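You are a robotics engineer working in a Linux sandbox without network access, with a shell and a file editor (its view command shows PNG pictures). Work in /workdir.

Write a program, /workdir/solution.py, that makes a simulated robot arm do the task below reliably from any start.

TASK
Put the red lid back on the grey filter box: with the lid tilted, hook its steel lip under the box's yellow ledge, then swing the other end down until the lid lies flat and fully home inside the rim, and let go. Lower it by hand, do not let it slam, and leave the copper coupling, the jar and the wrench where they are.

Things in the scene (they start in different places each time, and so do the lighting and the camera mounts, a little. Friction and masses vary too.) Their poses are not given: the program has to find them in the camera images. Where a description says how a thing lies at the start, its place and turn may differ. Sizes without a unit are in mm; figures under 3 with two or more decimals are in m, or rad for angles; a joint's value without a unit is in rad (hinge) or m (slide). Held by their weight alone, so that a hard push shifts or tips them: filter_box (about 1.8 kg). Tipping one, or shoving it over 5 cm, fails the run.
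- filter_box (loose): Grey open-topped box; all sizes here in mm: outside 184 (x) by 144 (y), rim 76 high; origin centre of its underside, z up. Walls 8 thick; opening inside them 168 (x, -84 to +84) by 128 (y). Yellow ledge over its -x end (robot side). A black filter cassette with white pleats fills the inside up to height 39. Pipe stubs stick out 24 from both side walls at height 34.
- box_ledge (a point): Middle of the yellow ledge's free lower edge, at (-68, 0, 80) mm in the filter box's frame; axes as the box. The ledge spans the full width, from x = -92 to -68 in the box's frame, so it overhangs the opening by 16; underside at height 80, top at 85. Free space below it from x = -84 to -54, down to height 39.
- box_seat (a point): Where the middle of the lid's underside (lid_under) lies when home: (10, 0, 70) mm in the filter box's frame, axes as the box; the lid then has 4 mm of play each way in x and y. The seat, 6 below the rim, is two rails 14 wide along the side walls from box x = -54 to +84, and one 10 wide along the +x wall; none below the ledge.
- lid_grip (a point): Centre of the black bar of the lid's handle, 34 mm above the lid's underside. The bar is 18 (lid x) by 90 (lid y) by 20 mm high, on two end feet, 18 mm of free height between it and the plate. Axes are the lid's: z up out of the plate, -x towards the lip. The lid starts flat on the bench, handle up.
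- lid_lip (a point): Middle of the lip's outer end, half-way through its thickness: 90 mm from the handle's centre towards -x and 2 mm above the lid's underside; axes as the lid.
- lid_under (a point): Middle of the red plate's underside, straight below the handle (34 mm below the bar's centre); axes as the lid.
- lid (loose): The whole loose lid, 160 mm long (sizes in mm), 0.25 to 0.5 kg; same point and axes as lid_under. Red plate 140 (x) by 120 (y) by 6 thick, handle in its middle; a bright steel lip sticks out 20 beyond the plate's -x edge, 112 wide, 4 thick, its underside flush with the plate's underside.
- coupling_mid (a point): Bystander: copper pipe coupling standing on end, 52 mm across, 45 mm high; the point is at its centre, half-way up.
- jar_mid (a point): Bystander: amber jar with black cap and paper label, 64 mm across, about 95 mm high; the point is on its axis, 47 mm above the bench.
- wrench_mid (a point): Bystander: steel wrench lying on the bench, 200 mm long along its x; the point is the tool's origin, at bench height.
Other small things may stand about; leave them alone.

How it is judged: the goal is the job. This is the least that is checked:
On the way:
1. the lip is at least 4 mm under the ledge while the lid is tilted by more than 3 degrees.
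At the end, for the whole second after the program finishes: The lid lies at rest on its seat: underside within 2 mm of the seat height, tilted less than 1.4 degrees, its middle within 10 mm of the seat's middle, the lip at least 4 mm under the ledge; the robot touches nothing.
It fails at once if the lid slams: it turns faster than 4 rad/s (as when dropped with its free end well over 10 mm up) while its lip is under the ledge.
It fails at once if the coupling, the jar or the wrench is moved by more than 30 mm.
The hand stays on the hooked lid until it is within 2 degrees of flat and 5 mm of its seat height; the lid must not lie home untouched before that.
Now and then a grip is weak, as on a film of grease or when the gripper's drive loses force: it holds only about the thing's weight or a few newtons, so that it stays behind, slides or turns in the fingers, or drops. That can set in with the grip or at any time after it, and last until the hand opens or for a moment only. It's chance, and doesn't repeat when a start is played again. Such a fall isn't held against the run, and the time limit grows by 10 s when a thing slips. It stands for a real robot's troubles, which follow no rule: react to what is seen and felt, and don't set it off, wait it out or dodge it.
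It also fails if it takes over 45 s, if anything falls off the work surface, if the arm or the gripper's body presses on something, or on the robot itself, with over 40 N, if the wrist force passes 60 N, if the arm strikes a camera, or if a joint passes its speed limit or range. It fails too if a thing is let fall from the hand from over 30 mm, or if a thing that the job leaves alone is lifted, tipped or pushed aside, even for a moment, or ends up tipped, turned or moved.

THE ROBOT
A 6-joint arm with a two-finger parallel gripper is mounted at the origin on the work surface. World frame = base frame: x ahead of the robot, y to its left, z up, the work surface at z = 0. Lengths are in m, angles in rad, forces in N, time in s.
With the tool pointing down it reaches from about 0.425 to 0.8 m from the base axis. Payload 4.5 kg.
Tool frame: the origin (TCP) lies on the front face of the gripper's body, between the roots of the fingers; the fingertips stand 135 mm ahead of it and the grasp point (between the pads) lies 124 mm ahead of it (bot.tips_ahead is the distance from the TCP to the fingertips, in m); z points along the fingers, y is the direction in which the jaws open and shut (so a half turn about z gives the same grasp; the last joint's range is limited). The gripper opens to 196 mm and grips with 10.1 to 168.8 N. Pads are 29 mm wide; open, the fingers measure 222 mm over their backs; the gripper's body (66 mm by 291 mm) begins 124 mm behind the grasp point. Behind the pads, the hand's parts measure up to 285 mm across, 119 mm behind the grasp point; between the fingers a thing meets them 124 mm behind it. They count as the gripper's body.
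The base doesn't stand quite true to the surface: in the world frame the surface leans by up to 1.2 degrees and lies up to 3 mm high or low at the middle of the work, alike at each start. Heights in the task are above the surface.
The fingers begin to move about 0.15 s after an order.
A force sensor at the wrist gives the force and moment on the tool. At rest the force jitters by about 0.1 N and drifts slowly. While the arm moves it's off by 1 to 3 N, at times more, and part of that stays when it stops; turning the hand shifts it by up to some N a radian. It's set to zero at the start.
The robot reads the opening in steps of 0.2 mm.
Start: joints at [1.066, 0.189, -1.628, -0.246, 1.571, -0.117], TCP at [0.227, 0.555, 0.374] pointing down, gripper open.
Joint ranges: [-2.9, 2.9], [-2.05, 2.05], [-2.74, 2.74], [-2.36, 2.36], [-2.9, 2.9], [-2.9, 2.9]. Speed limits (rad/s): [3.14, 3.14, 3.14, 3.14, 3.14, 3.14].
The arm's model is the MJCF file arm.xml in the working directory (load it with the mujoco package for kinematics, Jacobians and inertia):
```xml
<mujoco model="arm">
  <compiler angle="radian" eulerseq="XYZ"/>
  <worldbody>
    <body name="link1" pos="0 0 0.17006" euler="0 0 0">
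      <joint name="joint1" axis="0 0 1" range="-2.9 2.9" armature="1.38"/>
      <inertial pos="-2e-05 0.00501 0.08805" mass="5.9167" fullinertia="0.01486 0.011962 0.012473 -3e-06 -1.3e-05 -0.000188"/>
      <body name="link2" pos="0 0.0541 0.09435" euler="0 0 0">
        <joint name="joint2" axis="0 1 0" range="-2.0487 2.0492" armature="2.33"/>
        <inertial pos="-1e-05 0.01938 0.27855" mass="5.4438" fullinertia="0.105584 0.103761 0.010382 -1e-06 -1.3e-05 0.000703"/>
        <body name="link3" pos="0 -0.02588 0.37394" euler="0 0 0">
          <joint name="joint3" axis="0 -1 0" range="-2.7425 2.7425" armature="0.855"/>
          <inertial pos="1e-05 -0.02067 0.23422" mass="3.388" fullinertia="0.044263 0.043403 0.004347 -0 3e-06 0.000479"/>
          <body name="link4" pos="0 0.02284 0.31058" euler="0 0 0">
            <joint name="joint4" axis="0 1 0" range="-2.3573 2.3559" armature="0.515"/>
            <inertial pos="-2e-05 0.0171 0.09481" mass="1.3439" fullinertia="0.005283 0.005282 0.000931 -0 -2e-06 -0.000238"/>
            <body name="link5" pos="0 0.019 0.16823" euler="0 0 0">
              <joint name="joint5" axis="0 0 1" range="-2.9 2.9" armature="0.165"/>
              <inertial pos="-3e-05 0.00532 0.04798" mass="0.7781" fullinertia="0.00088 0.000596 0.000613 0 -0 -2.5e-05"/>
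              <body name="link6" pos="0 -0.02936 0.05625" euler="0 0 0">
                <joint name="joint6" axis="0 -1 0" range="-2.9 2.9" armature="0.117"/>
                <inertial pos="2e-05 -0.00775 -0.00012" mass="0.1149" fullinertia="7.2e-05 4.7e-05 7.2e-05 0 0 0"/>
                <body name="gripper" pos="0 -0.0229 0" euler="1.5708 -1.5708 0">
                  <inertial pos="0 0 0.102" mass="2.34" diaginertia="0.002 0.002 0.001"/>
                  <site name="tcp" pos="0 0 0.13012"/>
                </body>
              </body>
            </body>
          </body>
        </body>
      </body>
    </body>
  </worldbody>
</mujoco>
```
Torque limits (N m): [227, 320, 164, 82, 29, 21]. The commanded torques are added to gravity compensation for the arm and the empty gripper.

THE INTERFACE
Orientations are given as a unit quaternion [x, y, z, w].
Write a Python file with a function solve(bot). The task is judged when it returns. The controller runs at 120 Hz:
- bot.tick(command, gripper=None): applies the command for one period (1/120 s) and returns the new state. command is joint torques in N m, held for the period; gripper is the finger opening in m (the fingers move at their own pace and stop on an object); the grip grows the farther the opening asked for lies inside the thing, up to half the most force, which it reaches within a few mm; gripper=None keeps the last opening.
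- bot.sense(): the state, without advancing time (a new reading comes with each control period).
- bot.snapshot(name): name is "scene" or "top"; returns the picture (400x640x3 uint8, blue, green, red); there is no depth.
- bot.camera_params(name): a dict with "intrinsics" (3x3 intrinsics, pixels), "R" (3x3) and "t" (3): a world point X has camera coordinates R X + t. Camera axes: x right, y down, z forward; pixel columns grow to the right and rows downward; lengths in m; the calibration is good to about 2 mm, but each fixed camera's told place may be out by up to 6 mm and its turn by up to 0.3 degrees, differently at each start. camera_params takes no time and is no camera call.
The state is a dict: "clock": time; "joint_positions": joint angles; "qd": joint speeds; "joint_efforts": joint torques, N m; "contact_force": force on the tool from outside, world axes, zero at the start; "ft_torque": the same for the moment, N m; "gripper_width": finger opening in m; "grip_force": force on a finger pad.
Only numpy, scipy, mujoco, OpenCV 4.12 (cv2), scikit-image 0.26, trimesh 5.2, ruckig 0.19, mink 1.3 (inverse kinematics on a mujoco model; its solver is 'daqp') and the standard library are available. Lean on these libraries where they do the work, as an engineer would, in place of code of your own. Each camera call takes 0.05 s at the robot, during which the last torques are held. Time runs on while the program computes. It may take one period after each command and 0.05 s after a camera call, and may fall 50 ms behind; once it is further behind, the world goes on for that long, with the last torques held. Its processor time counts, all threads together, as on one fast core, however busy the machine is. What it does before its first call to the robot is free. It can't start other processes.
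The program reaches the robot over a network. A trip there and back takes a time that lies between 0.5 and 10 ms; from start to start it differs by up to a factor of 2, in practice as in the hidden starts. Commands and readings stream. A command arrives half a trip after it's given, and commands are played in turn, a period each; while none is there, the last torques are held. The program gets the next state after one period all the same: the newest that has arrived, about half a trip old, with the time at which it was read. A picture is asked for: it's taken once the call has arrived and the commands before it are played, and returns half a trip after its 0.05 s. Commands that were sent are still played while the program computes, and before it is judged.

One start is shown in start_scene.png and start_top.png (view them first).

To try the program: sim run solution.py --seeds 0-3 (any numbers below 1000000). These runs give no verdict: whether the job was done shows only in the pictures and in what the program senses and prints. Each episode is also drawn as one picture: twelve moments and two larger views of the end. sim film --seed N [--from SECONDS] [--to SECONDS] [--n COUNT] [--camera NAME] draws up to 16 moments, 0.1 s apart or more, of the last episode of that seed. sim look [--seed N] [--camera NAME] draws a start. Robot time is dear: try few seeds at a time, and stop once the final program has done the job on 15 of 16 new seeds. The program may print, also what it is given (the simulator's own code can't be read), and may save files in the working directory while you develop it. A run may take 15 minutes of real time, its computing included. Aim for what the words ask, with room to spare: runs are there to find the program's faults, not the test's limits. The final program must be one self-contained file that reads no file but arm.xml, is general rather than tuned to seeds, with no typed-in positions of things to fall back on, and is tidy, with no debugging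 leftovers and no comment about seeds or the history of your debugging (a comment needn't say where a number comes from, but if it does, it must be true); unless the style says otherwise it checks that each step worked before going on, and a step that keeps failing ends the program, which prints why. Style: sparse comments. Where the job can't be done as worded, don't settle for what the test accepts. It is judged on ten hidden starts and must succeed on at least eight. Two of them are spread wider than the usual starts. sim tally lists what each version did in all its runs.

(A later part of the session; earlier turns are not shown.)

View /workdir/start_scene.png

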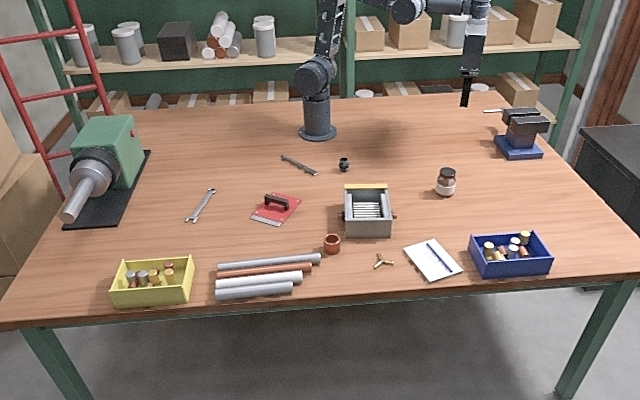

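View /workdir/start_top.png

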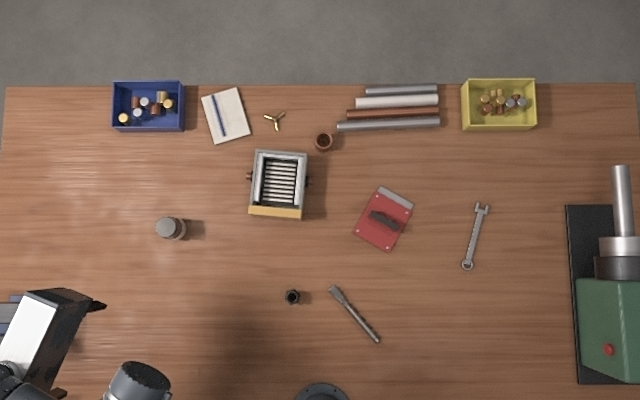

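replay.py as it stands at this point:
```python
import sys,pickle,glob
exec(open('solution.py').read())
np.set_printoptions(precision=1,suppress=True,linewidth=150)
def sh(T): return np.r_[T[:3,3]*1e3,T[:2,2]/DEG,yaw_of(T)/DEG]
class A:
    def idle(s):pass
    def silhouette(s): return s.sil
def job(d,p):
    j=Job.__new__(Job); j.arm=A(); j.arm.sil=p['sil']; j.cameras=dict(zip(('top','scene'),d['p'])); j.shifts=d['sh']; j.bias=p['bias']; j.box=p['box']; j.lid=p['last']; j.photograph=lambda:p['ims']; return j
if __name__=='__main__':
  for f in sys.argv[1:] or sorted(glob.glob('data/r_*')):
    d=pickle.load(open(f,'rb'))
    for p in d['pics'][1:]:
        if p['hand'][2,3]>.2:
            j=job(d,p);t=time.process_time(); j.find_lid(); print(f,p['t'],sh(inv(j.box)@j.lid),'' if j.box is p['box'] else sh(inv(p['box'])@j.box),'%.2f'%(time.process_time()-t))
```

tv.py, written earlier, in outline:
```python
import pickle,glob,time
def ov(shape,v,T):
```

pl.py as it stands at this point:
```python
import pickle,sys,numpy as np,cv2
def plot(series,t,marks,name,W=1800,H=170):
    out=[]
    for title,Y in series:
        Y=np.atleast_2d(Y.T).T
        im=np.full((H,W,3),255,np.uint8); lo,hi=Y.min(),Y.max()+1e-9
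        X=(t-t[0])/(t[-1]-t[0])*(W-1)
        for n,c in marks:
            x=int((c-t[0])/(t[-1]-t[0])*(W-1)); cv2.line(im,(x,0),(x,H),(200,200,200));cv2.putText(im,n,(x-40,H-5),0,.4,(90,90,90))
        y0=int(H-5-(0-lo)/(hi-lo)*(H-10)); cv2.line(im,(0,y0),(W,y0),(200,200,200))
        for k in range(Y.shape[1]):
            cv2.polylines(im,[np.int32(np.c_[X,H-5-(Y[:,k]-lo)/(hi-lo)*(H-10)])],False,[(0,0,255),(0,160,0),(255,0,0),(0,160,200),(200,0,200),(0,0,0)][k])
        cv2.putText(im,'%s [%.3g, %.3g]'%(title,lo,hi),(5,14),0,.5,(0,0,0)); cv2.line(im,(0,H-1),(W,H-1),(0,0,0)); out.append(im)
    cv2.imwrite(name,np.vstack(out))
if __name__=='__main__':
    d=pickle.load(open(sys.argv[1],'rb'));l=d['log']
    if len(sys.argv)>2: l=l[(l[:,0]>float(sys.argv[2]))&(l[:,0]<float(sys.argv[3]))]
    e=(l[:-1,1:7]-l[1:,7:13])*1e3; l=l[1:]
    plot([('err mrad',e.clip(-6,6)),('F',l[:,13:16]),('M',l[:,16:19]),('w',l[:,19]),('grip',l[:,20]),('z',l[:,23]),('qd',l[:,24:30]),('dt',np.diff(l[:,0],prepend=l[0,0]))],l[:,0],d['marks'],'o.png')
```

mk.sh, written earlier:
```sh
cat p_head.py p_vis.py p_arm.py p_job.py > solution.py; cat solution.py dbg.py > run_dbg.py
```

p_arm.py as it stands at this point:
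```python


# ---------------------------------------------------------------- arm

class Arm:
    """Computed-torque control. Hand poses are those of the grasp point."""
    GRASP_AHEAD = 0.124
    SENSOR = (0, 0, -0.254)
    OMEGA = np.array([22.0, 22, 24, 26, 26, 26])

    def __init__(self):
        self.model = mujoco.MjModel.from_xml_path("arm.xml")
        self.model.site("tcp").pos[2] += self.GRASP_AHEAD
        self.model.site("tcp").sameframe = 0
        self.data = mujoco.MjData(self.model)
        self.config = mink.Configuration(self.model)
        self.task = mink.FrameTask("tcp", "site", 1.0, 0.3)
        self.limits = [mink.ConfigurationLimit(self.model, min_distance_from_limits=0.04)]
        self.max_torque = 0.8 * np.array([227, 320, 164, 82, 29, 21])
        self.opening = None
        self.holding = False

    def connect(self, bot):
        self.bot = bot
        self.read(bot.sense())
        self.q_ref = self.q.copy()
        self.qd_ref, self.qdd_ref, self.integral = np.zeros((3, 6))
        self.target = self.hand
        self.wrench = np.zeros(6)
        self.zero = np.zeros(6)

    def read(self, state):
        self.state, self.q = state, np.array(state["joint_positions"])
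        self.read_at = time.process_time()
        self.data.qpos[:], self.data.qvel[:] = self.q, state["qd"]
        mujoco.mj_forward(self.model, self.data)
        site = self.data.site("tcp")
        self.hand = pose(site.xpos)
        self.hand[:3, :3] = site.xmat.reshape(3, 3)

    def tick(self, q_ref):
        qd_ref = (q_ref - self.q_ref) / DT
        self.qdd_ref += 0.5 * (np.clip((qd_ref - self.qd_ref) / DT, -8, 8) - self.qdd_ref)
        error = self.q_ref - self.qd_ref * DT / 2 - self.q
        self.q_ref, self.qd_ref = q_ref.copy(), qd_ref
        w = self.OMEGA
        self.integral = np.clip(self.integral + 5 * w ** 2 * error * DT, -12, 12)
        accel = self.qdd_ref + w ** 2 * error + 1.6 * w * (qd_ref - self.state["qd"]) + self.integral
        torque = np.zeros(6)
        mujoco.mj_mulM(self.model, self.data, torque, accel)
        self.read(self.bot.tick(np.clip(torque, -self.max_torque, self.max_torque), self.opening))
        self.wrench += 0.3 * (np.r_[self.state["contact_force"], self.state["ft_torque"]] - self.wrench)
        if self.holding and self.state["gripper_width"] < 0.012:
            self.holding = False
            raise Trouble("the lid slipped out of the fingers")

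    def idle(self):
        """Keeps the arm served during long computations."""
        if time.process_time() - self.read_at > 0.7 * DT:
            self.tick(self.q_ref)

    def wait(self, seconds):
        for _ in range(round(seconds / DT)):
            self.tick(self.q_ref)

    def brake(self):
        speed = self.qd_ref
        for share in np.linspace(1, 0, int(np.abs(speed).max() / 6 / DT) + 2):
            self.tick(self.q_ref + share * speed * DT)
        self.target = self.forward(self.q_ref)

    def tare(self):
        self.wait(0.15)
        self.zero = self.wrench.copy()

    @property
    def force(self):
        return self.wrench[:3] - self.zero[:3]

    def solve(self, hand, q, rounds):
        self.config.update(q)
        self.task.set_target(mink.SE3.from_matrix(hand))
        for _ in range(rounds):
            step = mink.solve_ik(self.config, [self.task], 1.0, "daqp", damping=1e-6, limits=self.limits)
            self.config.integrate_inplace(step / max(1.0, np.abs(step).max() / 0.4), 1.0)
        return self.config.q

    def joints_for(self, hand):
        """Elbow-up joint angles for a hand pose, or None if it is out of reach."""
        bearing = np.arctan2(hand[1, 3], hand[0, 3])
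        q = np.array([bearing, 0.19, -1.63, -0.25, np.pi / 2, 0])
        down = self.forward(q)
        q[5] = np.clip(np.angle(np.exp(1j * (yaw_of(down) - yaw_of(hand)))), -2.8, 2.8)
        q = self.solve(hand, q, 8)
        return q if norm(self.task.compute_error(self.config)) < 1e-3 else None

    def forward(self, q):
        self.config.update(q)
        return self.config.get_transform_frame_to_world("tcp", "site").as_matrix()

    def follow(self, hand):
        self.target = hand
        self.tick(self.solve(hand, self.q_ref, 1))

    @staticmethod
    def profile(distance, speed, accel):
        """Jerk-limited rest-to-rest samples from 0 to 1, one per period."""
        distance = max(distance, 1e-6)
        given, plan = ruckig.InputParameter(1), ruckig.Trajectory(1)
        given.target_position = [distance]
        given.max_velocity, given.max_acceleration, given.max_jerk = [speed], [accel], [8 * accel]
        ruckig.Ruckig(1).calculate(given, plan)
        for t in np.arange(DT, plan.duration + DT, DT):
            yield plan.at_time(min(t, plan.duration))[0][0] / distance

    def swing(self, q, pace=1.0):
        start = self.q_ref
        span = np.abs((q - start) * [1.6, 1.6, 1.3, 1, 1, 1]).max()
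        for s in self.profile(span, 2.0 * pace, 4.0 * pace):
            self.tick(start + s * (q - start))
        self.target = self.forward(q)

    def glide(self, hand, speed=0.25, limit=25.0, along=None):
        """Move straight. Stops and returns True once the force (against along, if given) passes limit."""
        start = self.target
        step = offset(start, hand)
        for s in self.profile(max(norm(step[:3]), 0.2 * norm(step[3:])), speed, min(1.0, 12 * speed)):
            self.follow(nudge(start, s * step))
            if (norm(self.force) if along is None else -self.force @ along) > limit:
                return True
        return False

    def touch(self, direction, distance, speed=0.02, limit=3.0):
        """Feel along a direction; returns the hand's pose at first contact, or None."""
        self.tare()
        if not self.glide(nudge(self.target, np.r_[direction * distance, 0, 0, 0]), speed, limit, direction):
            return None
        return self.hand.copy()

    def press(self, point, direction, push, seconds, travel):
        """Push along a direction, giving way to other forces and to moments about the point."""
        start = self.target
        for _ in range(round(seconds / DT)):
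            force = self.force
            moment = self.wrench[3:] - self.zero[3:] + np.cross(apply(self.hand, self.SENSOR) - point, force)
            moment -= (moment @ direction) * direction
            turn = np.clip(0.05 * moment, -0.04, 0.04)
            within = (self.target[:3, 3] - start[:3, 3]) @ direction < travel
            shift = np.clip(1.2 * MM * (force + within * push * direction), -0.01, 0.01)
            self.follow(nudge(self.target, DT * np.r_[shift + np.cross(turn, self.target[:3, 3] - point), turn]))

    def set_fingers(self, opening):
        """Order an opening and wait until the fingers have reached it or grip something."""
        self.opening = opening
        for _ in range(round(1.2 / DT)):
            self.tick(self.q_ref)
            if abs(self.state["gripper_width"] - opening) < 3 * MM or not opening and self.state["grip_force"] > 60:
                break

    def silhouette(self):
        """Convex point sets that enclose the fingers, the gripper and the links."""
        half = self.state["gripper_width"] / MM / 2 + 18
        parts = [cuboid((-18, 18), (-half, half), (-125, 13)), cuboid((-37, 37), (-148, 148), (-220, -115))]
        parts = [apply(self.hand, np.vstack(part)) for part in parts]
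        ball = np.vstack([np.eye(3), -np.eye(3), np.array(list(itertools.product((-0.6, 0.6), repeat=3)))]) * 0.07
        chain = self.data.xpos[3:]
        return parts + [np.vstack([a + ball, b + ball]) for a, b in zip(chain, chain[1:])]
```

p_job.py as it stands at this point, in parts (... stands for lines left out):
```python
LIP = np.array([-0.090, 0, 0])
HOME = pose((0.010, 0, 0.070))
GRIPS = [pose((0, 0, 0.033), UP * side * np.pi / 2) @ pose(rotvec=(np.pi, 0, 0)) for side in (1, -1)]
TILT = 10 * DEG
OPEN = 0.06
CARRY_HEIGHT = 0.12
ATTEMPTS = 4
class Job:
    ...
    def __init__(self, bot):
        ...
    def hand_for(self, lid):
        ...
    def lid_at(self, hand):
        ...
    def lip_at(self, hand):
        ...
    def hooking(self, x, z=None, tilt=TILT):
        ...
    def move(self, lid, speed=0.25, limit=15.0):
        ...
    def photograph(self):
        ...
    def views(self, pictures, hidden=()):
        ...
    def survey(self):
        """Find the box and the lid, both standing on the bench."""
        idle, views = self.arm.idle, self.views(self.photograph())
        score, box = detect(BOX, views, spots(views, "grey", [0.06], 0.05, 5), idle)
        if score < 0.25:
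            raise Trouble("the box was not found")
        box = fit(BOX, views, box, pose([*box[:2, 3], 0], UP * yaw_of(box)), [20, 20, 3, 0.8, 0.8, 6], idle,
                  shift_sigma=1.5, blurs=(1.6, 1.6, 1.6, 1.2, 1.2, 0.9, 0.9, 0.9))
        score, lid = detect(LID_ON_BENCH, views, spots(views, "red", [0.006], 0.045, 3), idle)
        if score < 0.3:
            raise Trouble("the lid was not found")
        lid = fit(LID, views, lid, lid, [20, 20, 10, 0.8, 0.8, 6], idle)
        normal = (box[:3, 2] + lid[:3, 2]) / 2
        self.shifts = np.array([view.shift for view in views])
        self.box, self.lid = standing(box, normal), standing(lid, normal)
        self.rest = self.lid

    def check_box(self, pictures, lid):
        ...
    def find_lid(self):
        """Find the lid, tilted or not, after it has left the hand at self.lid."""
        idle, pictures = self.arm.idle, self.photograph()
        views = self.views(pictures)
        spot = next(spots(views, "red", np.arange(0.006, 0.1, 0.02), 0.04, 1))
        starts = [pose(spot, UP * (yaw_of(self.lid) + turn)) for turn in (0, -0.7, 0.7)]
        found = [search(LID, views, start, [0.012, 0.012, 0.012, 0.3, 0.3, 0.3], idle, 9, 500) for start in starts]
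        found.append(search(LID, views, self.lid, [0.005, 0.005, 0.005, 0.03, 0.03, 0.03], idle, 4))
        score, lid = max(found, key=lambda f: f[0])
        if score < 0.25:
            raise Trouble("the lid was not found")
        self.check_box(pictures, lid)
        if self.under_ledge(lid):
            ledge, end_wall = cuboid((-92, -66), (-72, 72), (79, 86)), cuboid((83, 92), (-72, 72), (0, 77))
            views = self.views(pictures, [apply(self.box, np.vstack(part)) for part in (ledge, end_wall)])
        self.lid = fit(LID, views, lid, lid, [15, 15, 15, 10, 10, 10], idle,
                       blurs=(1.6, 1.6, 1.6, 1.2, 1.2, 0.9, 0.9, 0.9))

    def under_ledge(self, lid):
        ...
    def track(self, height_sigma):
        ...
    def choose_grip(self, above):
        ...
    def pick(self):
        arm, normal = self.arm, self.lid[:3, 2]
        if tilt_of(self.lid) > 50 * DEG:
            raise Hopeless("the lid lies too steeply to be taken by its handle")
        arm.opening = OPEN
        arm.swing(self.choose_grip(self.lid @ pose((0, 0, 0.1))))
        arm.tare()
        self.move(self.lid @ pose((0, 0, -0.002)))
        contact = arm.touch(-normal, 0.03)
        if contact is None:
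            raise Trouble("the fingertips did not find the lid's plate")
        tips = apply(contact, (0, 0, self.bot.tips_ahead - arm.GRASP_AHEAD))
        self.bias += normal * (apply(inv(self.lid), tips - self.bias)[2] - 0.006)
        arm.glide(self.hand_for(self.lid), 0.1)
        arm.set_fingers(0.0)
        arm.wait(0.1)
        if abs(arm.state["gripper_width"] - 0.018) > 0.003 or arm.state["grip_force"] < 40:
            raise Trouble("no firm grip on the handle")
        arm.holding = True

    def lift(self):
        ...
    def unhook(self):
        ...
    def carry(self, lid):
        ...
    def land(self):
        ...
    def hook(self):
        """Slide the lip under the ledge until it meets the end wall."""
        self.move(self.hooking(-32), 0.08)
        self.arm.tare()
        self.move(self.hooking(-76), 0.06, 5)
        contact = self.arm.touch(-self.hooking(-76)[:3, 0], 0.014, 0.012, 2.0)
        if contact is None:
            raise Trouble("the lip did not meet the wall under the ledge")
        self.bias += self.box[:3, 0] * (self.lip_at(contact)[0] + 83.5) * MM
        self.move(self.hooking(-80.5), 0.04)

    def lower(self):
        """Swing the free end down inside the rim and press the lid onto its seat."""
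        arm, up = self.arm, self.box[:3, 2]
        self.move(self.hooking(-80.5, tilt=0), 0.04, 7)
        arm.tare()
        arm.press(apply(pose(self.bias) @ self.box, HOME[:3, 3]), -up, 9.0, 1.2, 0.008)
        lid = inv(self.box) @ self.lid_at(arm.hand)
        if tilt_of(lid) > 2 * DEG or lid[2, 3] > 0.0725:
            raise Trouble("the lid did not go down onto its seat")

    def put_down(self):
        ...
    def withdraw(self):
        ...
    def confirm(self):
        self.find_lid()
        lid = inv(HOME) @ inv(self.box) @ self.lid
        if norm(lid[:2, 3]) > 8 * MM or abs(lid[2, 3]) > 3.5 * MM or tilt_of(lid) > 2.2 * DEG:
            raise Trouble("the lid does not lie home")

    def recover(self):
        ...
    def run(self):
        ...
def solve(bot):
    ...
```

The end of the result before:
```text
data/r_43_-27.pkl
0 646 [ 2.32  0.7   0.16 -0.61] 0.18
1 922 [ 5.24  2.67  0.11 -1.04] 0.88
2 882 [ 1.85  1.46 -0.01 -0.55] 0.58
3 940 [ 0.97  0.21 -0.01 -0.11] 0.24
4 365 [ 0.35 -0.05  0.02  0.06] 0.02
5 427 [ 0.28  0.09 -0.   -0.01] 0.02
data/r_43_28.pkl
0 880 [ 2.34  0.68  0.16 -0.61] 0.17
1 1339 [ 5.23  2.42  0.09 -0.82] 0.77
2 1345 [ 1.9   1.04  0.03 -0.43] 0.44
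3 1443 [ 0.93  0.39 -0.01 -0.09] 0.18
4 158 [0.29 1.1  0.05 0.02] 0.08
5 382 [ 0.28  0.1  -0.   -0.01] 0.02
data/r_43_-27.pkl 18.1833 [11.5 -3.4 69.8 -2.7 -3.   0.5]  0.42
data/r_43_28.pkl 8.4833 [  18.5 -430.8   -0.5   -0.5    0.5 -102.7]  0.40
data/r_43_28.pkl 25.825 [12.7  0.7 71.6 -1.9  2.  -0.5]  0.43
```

```bash
cd /workdir; cat > t2.py <<'E'
from replay import *
from tv import ov
rows=[]
for f in sorted(glob.glob('data/r_*')):
    d=pickle.load(open(f,'rb')); p=d['pics'][-1]; j=job(d,p)
    ledge, end_wall = cuboid((-92, -66), (-72, 72), (79, 86)), cuboid((83, 92), (-72, 72), (0, 77))
    for parts in ([ledge,end_wall],[ledge],[]):
        v=j.views(p['ims'],[apply(j.box,np.vstack(x)) for x in parts])
        for T in (j.box@HOME, j.box@HOME@pose((.003,0,.003),(.04,-.04,0))):
            T0=T;o=[]
            for k in range(3):
                T=fit(LID,v,T,T0,[15,15,15,10,10,10],j.arm.idle,blurs=[1.2]*5 if k==0 else [.8]*5); o.append(sh(inv(j.box)@T))
            print(len(parts),*o)
        if len(parts)==1: rows.append(np.hstack([ov(LID,x,T) for x in v]+[ov(BOX,x,j.box) for x in v]))
cv2.imwrite('o.png',np.vstack(rows))
E
export OMP_NUM_THREADS=1 OPENBLAS_NUM_THREADS=1; python t2.py
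```

View /workdir/o.png

```text
2 [10.92 -2.79 70.06 -1.8  -2.76  0.35] [11.18 -3.07 70.72 -2.11 -2.2   0.35] [11.09 -3.1  71.   -1.93 -2.07  0.28]
2 [11.48 -2.81 70.46 -2.48 -3.14  0.31] [11.22 -3.18 70.74 -2.22 -2.02  0.27] [11.1  -3.09 71.   -1.91 -2.08  0.3 ]
1 [ 9.43 -3.06 69.54 -0.43 -1.88 -0.2 ] [ 9.57 -3.17 70.39  0.18 -1.37 -0.15] [ 9.61 -3.17 70.5   0.26 -1.29 -0.18]
1 [ 9.26 -3.06 70.06 -0.03 -2.08 -0.16] [ 9.57 -3.17 70.61  0.31 -1.16 -0.16] [ 9.62 -3.2  70.53  0.22 -1.1  -0.12]
0 [ 9.09 -2.86 70.7   0.58 -1.61 -0.25] [ 9.49 -2.92 71.55  1.04 -1.13 -0.31] [ 9.52 -2.95 71.59  1.07 -1.1  -0.31]
0 [ 9.17 -2.83 70.87  0.56 -2.02 -0.25] [ 9.51 -2.97 71.49  1.01 -1.15 -0.26] [ 9.58 -3.   71.59  1.03 -0.93 -0.26]
2 [12.46  0.17 72.19 -1.74  1.93 -0.56] [12.49  0.54 72.64 -1.4   1.35 -0.51] [12.53  0.71 72.33 -1.77  1.38 -0.63]
2 [12.89  0.25 72.45 -2.58  1.95 -0.54] [12.64  0.64 72.46 -1.96  1.34 -0.53] [12.69  0.69 72.46 -2.08  1.15 -0.58]
1 [10.05  0.41 71.35  1.42  0.83 -0.12] [10.58  0.73 71.57  1.34  0.56 -0.04] [10.68  0.83 71.42  1.26  0.9   0.02]
1 [10.12  0.53 71.58  1.15  0.71 -0.2 ] [10.6   0.88 71.33  1.08  0.48 -0.05] [10.65  0.79 71.38  1.21  0.93 -0.01]
0 [ 8.91  0.54 71.37  2.12  1.21  0.13] [ 9.73  0.84 71.1   1.39  0.64 -0.08] [ 9.95  0.78 71.3   1.39  0.8   0.05]
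0 [ 9.23  0.61 70.77  1.36  1.2  -0.08] [ 9.82  0.86 70.92  1.23  0.74 -0.15] [ 9.86  0.86 71.31  1.52  0.62  0.01]
```

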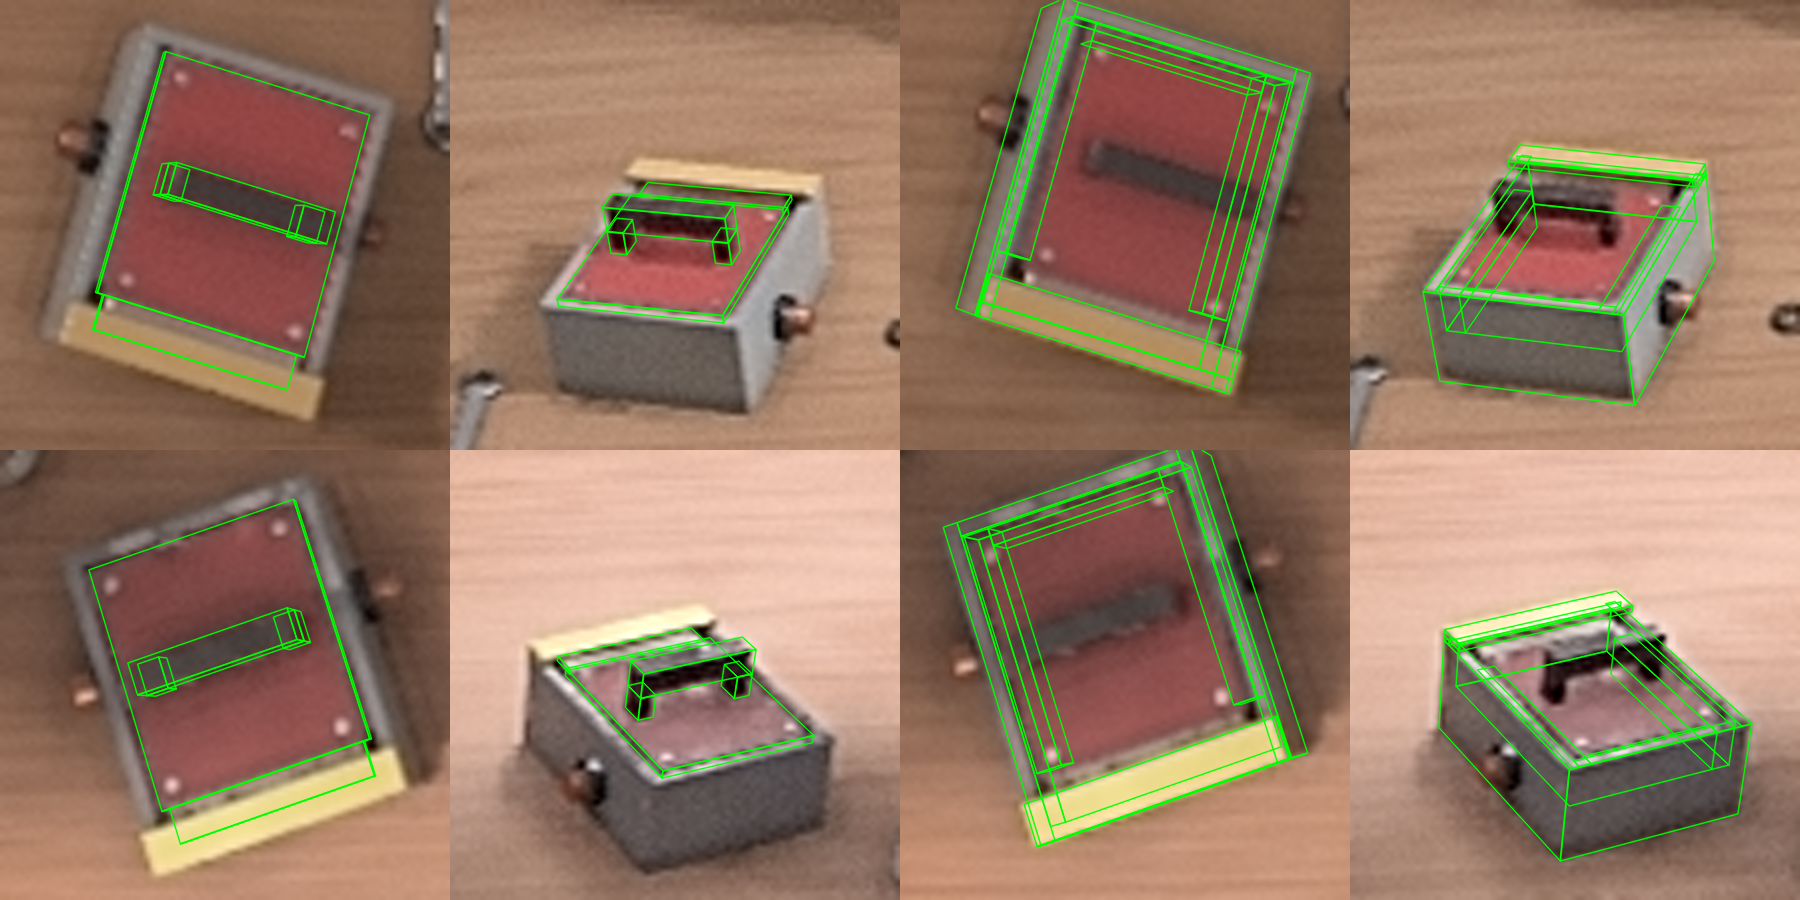

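```bash
cd /workdir; python - <<'E'
s=open('p_arm.py').read()
s=s.replace("    OMEGA =","    FRICTION = np.array([1.8, 4.0, 1.5, 0.75, 0.26, 0.22])\n    OMEGA =")
s=s.replace("        self.read(self.bot.tick(","        torque += self.FRICTION * np.tanh(qd_ref / 0.006)\n        self.read(self.bot.tick(")
s=s.replace('''    def tare(self):''','''    def relax(self):
        """Stop pushing: take where the arm is as where it should be."""
        self.q_ref, self.target = self.q.copy(), self.hand.copy()
        self.qd_ref, self.qdd_ref = np.zeros((2, 6))

    def tare(self):''')
s=s.replace('''> limit:
                return True''','''> limit:
                self.relax()
                return True''')
open('p_arm.py','w').write(s)
s=open('p_job.py').read()
s=s.replace('''        self.move(self.lid @ pose((0, 0, -0.002)))
        contact = arm.touch(-normal, 0.03)
''','''        self.move(self.lid @ pose((0, 0, 0.035)), 0.3)
        self.move(self.lid @ pose((0, 0, -0.004)), 0.08, 8)
        contact = arm.touch(-normal, 0.028)
''')
s=s.replace('''            ledge, end_wall = cuboid((-92, -66), (-72, 72), (79, 86)), cuboid((83, 92), (-72, 72), (0, 77))
            views = self.views(pictures, [apply(self.box, np.vstack(part)) for part in (ledge, end_wall)])
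''','''            views = self.views(pictures, [apply(self.box, np.vstack(cuboid((-92, -66), (-72, 72), (79, 86))))])
''')
s=s.replace("blurs=(1.6, 1.6, 1.6, 1.2, 1.2, 0.9, 0.9, 0.9))\n\n    def under","blurs=(1.6, 1.6, 1.2, 1.2, 0.9, 0.8, 0.8, 0.8, 0.8))\n\n    def under")
s=s.replace("tilt_of(lid) > 2.2 * DEG","tilt_of(lid) > 3.5 * DEG")
s=s.replace('''        self.move(self.hooking(-76), 0.06, 5)
''','''        self.move(self.hooking(-76), 0.06, 5)
        self.centre()
''')
s=s.replace('''    def lower(self):''','''    def centre(self):
        """Feel for both side walls and go midway between them."""
        middle, across, walls = self.arm.target, self.box[:3, 1], []
        for side in (1, -1):
            contact = self.arm.touch(side * across, 0.012, 0.012, 2.0)
            if contact is None:
                raise Trouble("the lid did not meet a side wall")
            walls.append(self.lip_at(contact)[1])
            self.arm.glide(middle, 0.05)
        print("walls", walls)
        self.grip = pose((0, np.mean(walls) * MM, 0)) @ self.grip
        self.move(self.hooking(-76), 0.05)

    def lower(self):''')
open('p_job.py','w').write(s)
E
sh mk.sh; rm data/r_*; sim run run_dbg.py --seeds 2-7
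```

```text
seed 2: ran (22.67 s, 0.12 s of it while the program computed)
  peaks (forces smoothed over 0.04 s; joint_speed as a share of its limit): {'wrist_N': 7.74, 'joint_speed': 0.56}
  printed:
    0.6 survey [ 425.2 -269.3    0.8   -0.1    0.7  -16.2] [659.5 185.8   1.6  -0.1   0.7  35.7]
    5.5 pick bias [ 0.  -0.1 -4.8]
    8.8 track [-29.8   0.1  95.7] -> [-23.7   8.1  91.4] bias [-5.9  1.7 -1.3]
    10.4 track [-29.9  -0.1  70. ] -> [-30.1   1.5  69.5] bias [-5.5  1.6  0. ]
    walls [np.float64(5.096651204387345), np.float64(-3.0512350855450823)]
    15.2 hook bias [-5.7  1.7 -0.5]
    17.6 lower [ 9.9 -0.5 70.3  0.3  0.2  0. ] [ 0.4 -0.8 10.6]
    21.4 find_lid [ 433.7 -271.9   70.9   -0.2   -0.1  -16.3] in box [ 9.2 -0.9 70.1  0.1 -0.8 -0.1]
    The lid is home.
    id 43_-27
seed 3: stopped at 65.00 s: out of time (65.0 s, 0.16 s of it while the program computed)
  peaks (forces smoothed over 0.04 s; joint_speed as a share of its limit): {'wrist_N': 11.59, 'joint_speed': 0.51}
  printed:
    0.6 survey [548.6 208.2  -3.8  -0.3   0.    3. ] [ 500.6 -186.6    0.4   -0.3    0.    75.2]
    5.7 pick bias [-0.  0.  0.]
    9.4 track [-29.8   0.3  95.6] -> [-33.2  -6.5  94.3] bias [3.1 0.2 1. ]
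    box moved [-3.5 -0.1  0.   0.  -0.   0.2]
    11.2 track [-29.8  -0.1  70. ] -> [-29.1  -0.2  69.7] bias [2.6 0.1 0.9]
    walls [np.float64(4.092580995445087), np.float64(-4.054313216775599)]
    15.6 hook bias [5.4 0.3 0.5]
    18.1 lower [10.  -0.  70.3  0.2  0.7  0. ] [ 1.  -0.5 10.9]
    21.0 find_lid [559.1 209.1  64.   -3.9   0.5   2.5] in box [14.5  0.4 67.8 -3.5  0.7 -0.7]
    At 21.0 s: the lid does not lie home.
    25.3 pick bias [5.  0.3 5.6]
    26.4 unhook
    28.4 track [-29.8   0.2  95.6] -> [-27.7  -0.6  96.6] bias [2.8 0.2 4.3]
    30.1 track [-29.9   0.   70. ] -> [-28.7  -0.   69.8] bias [1.9 0.2 4. ]
    walls [np.float64(3.918352597269078), np.float64(-4.282929124986798)]
    34.6 hook bias [4.6 0.3 3.8]
    37.1 lower [ 9.7  0.1 70.4  0.4  0.2  0. ] [ 1.   0.1 10.7]
    box moved [ 2.4 -0.6  0.   0.  -0.  -0.3]
    40.2 find_lid [558.7 209.7  62.2  -5.4   0.1   2. ] in box [11.6  1.6 65.9 -5.1  0.4 -0.9]
    At 40.2 s: the lid does not lie home.
    44.4 pick bias [4.1 0.3 8.6]
    45.6 unhook
    47.5 track [-29.8   0.2  95.7] -> [-27.1  -4.2  92.5] bias [4.1 0.3 8.6]
    At 47.5 s: the lid has moved in the fingers.
    51.9 put_down
    55.7 find_lid [ 496.  -194.8    0.7   -0.4    0.2   75.4] in box [ -71.8 -399.1    4.8   -0.1    0.2   72.5]
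    61.3 pick bias [ 4.2  0.3 -0.3]
    65.0 track [-29.8   0.3  95.7] -> [-29.7  -3.   94.7] bias [3.6 0.3 0.1]
    id 55_21
seed 4: ran (22.91 s, 0.11 s of it while the program computed)
  peaks (forces smoothed over 0.04 s; joint_speed as a share of its limit): {'wrist_N': 8.07, 'joint_speed': 0.51}
  printed:
    0.6 survey [ 548.2 -231.7    2.8   -0.1    0.5  -16.9] [527.6 159.1   3.2  -0.1   0.5 142.2]
    5.5 pick bias [ 0.  -0.  -5.8]
    9.2 track [-29.8   0.1  95.6] -> [-37.9  -8.3  92.5] bias [ 7.5 -2.3 -2.9]
    10.9 track [-29.8  -0.   70. ] -> [-29.9  -1.8  69.6] bias [ 7.7 -2.4 -2.2]
    walls [np.float64(5.209808318761893), np.float64(-2.9632113447906248)]
    15.6 hook bias [ 8.2 -2.5 -2.6]
    18.1 lower [10.  -0.3 70.1  0.4  0.1  0. ] [ 0.6 -0.9 10.4]
    21.6 find_lid [ 558.  -236.    70.2   -0.5   -0.9  -17.4] in box [10.9 -1.7 67.3 -0.  -1.4 -0.6]
    The lid is home.
    id 55_-23
seed 5: ran (22.73 s, 0.12 s of it while the program computed)
  peaks (forces smoothed over 0.04 s; joint_speed as a share of its limit): {'wrist_N': 8.91, 'joint_speed': 0.51}
  printed:
    0.6 survey [439.  223.5   1.5   0.3  -0.1  -8.8] [492.9 -43.6   3.    0.3  -0.1 110.9]
    5.7 pick bias [-0.   0.  -3.7]
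    9.8 track [-29.8   0.2  95.6] -> [-33.1 -16.   96.1] bias [ 3.  -0.5 -4.5]
    11.6 track [-29.8   0.1  70. ] -> [-29.4  -0.7  69.7] bias [ 2.7 -0.4 -5.1]
    walls [np.float64(4.272623920289343), np.float64(-3.892454771448655)]
    16.1 hook bias [ 4.2 -0.7 -5.4]
    18.6 lower [10.2  0.1 71.1 -0.6  0.5  0. ] [ 1.6 -0.3  9. ]
    21.4 find_lid [450.8 221.7  71.4  -2.2   1.8  -8.9] in box [11.6  0.1 70.  -2.7  1.5 -0.1]
    The lid is home.
    id 44_22
seed 6: ran (40.15 s, 0.16 s of it while the program computed)
  peaks (forces smoothed over 0.04 s; joint_speed as a share of its limit): {'wrist_N': 8.66, 'joint_speed': 0.51}
  printed:
    0.6 survey [ 455.5 -191.9   -4.3   -0.2    0.5   -4.7] [590.3  88.2  -5.4  -0.2   0.5 111.3]
    5.1 pick bias [-0.   0.   3.2]
    8.5 track [-29.8   0.1  95.7] -> [-29.6  -4.   92.3] bias [-0.4  0.1  5.9]
    10.2 track [-29.8  -0.1  70. ] -> [-31.4  -1.7  70. ] bias [ 1.3 -0.1  4.3]
    11.1 hook bias [ 1.3 -0.1  4.3]
    At 11.1 s: the hand or the lid ran into something.
    15.0 put_down
    18.5 find_lid [587.7  88.   -5.6  -0.3   0.5 111.4] in box [108.7 289.8   0.6  -0.2  -0.  116.1]
    23.2 pick bias [ 1.3 -0.1  3.4]
    26.6 track [-29.8   0.1  95.7] -> [-28.8  -2.9  93.2] bias [0.1 0.  5.4]
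    28.2 track [-29.7   0.1  70. ] -> [-31.   -1.8  70.4] bias [ 1.5 -0.1  4.2]
    walls [np.float64(3.5315104580934746), np.float64(-4.686907997413424)]
    32.8 hook bias [ 2.9 -0.2  4.6]
    35.2 lower [10.  -0.5 69.9  0.4  0.4  0. ] [ 0.3 -1.1 10.4]
    38.9 find_lid [ 466.1 -191.    69.1    2.1   -2.2   -4.4] in box [10.7  1.2 73.3  2.4 -2.4  0.3]
    The lid is home.
    id 46_-19
seed 7: stopped at 45.00 s: out of time (45.0 s, 0.15 s of it while the program computed)
  peaks (forces smoothed over 0.04 s; joint_speed as a share of its limit): {'wrist_N': 12.81, 'joint_speed': 0.51}
  printed:
    0.6 survey [518.7 189.9  -1.8  -0.4   0.1 -11. ] [538.9 -31.2  -1.1  -0.4   0.1  79.1]
    5.4 pick bias [-0.   0.   0.2]
    9.1 track [-29.9   0.4  95.7] -> [-31.9  -3.6  91.6] bias [ 1.7 -0.3  3.9]
    box moved [-7.3 -0.3 -0.  -0.  -0.   0.2]
    11.1 track [-29.9   0.1  70. ] -> [-29.6  -1.   68.8] bias [ 1.7 -0.3  0.2]
    walls [np.float64(3.6673383142492213), np.float64(-4.52066146027467)]
    15.3 hook bias [ 8.6 -1.6 -0.9]
    17.7 lower [ 9.8  0.1 69.9  0.2  0.8  0. ] [ 0.8 -0.4 10.1]
    box moved [ 6.4 -0.2  0.  -0.   0.  -0.2]
    20.9 find_lid [528.6 189.   62.4  -5.1   1.9 -11. ] in box [11.3  1.5 64.1 -5.   0.8  0. ]
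    At 20.9 s: the lid does not lie home.
    24.9 pick bias [ 7.7 -1.3  8.5]
    26.0 unhook
    28.0 track [-29.9   0.4  95.7] -> [-24.4  -0.   95.7] bias [ 2.  -0.2  8. ]
    box moved [-5.8 -1.6 -0.  -0.   0.   1.3]
    30.2 track [-29.8   0.1  70. ] -> [-29.1  -1.1  69. ] bias [ 1.5 -0.1  0.7]
    walls [np.float64(5.8470311004043625), np.float64(-2.3847760351736342)]
    34.4 hook bias [ 8.5 -1.3 -0.3]
    35.3 lower [10.6  0.1 74.  -0.5  0.  -0. ] [-1.2  0.5  7. ]
    At 35.3 s: the hand or the lid ran into something.
    36.7 unhook
    40.9 put_down
    box moved [ 5.1  1.3 -0.  -0.   0.  -0.7]
    44.6 find_lid [541.7 -32.4  -0.5   0.8  -0.4  79.4] in box [  64.6 -213.8    0.7    1.3   -0.3   89.8]
    45.0 pick bias [ 8.5 -1.3 -0.3]
    id 52_19
seed 2 drawn, picture: /workdir/pics/film_18_2.png
seed 3 drawn, picture: /workdir/pics/film_18_3.png
seed 4 drawn, picture: /workdir/pics/film_18_4.png
seed 5 drawn, picture: /workdir/pics/film_18_5.png
seed 6 drawn, picture: /workdir/pics/film_18_6.png
seed 7 drawn, picture: /workdir/pics/film_18_7.png
6 run
```

```bash
cd /workdir; cat > t3.py <<'E'
from replay import *
from tv import ov
rows=[]
def raw(v,T):
    c=v.project(apply(T,LID.faces)).reshape(-1,2).mean(0).astype(int)-45
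    return cv2.resize((v.image*(.6+.4*v.clear[...,None]))[c[1]:c[1]+90,c[0]:c[0]+90].astype(np.uint8),None,fx=5,fy=5,interpolation=cv2.INTER_CUBIC)
for f,ks in (('52_19',(1,3)),('55_21',(3,)),('46_-19',(2,))):
    d=pickle.load(open(f'data/r_{f}.pkl','rb'))
    for k in ks:
        p=d['pics'][k]; j=job(d,p); v=j.views(p['ims'])
        rows.append(np.hstack([g for x in v for g in (ov(LID,x,p['lid']),raw(x,p['lid']))]))
cv2.imwrite('o2.png',np.vstack(rows))
E
python t3.py; python pl.py data/r_46_-19.pkl 9 12
```

View /workdir/o2.png

View /workdir/o.png

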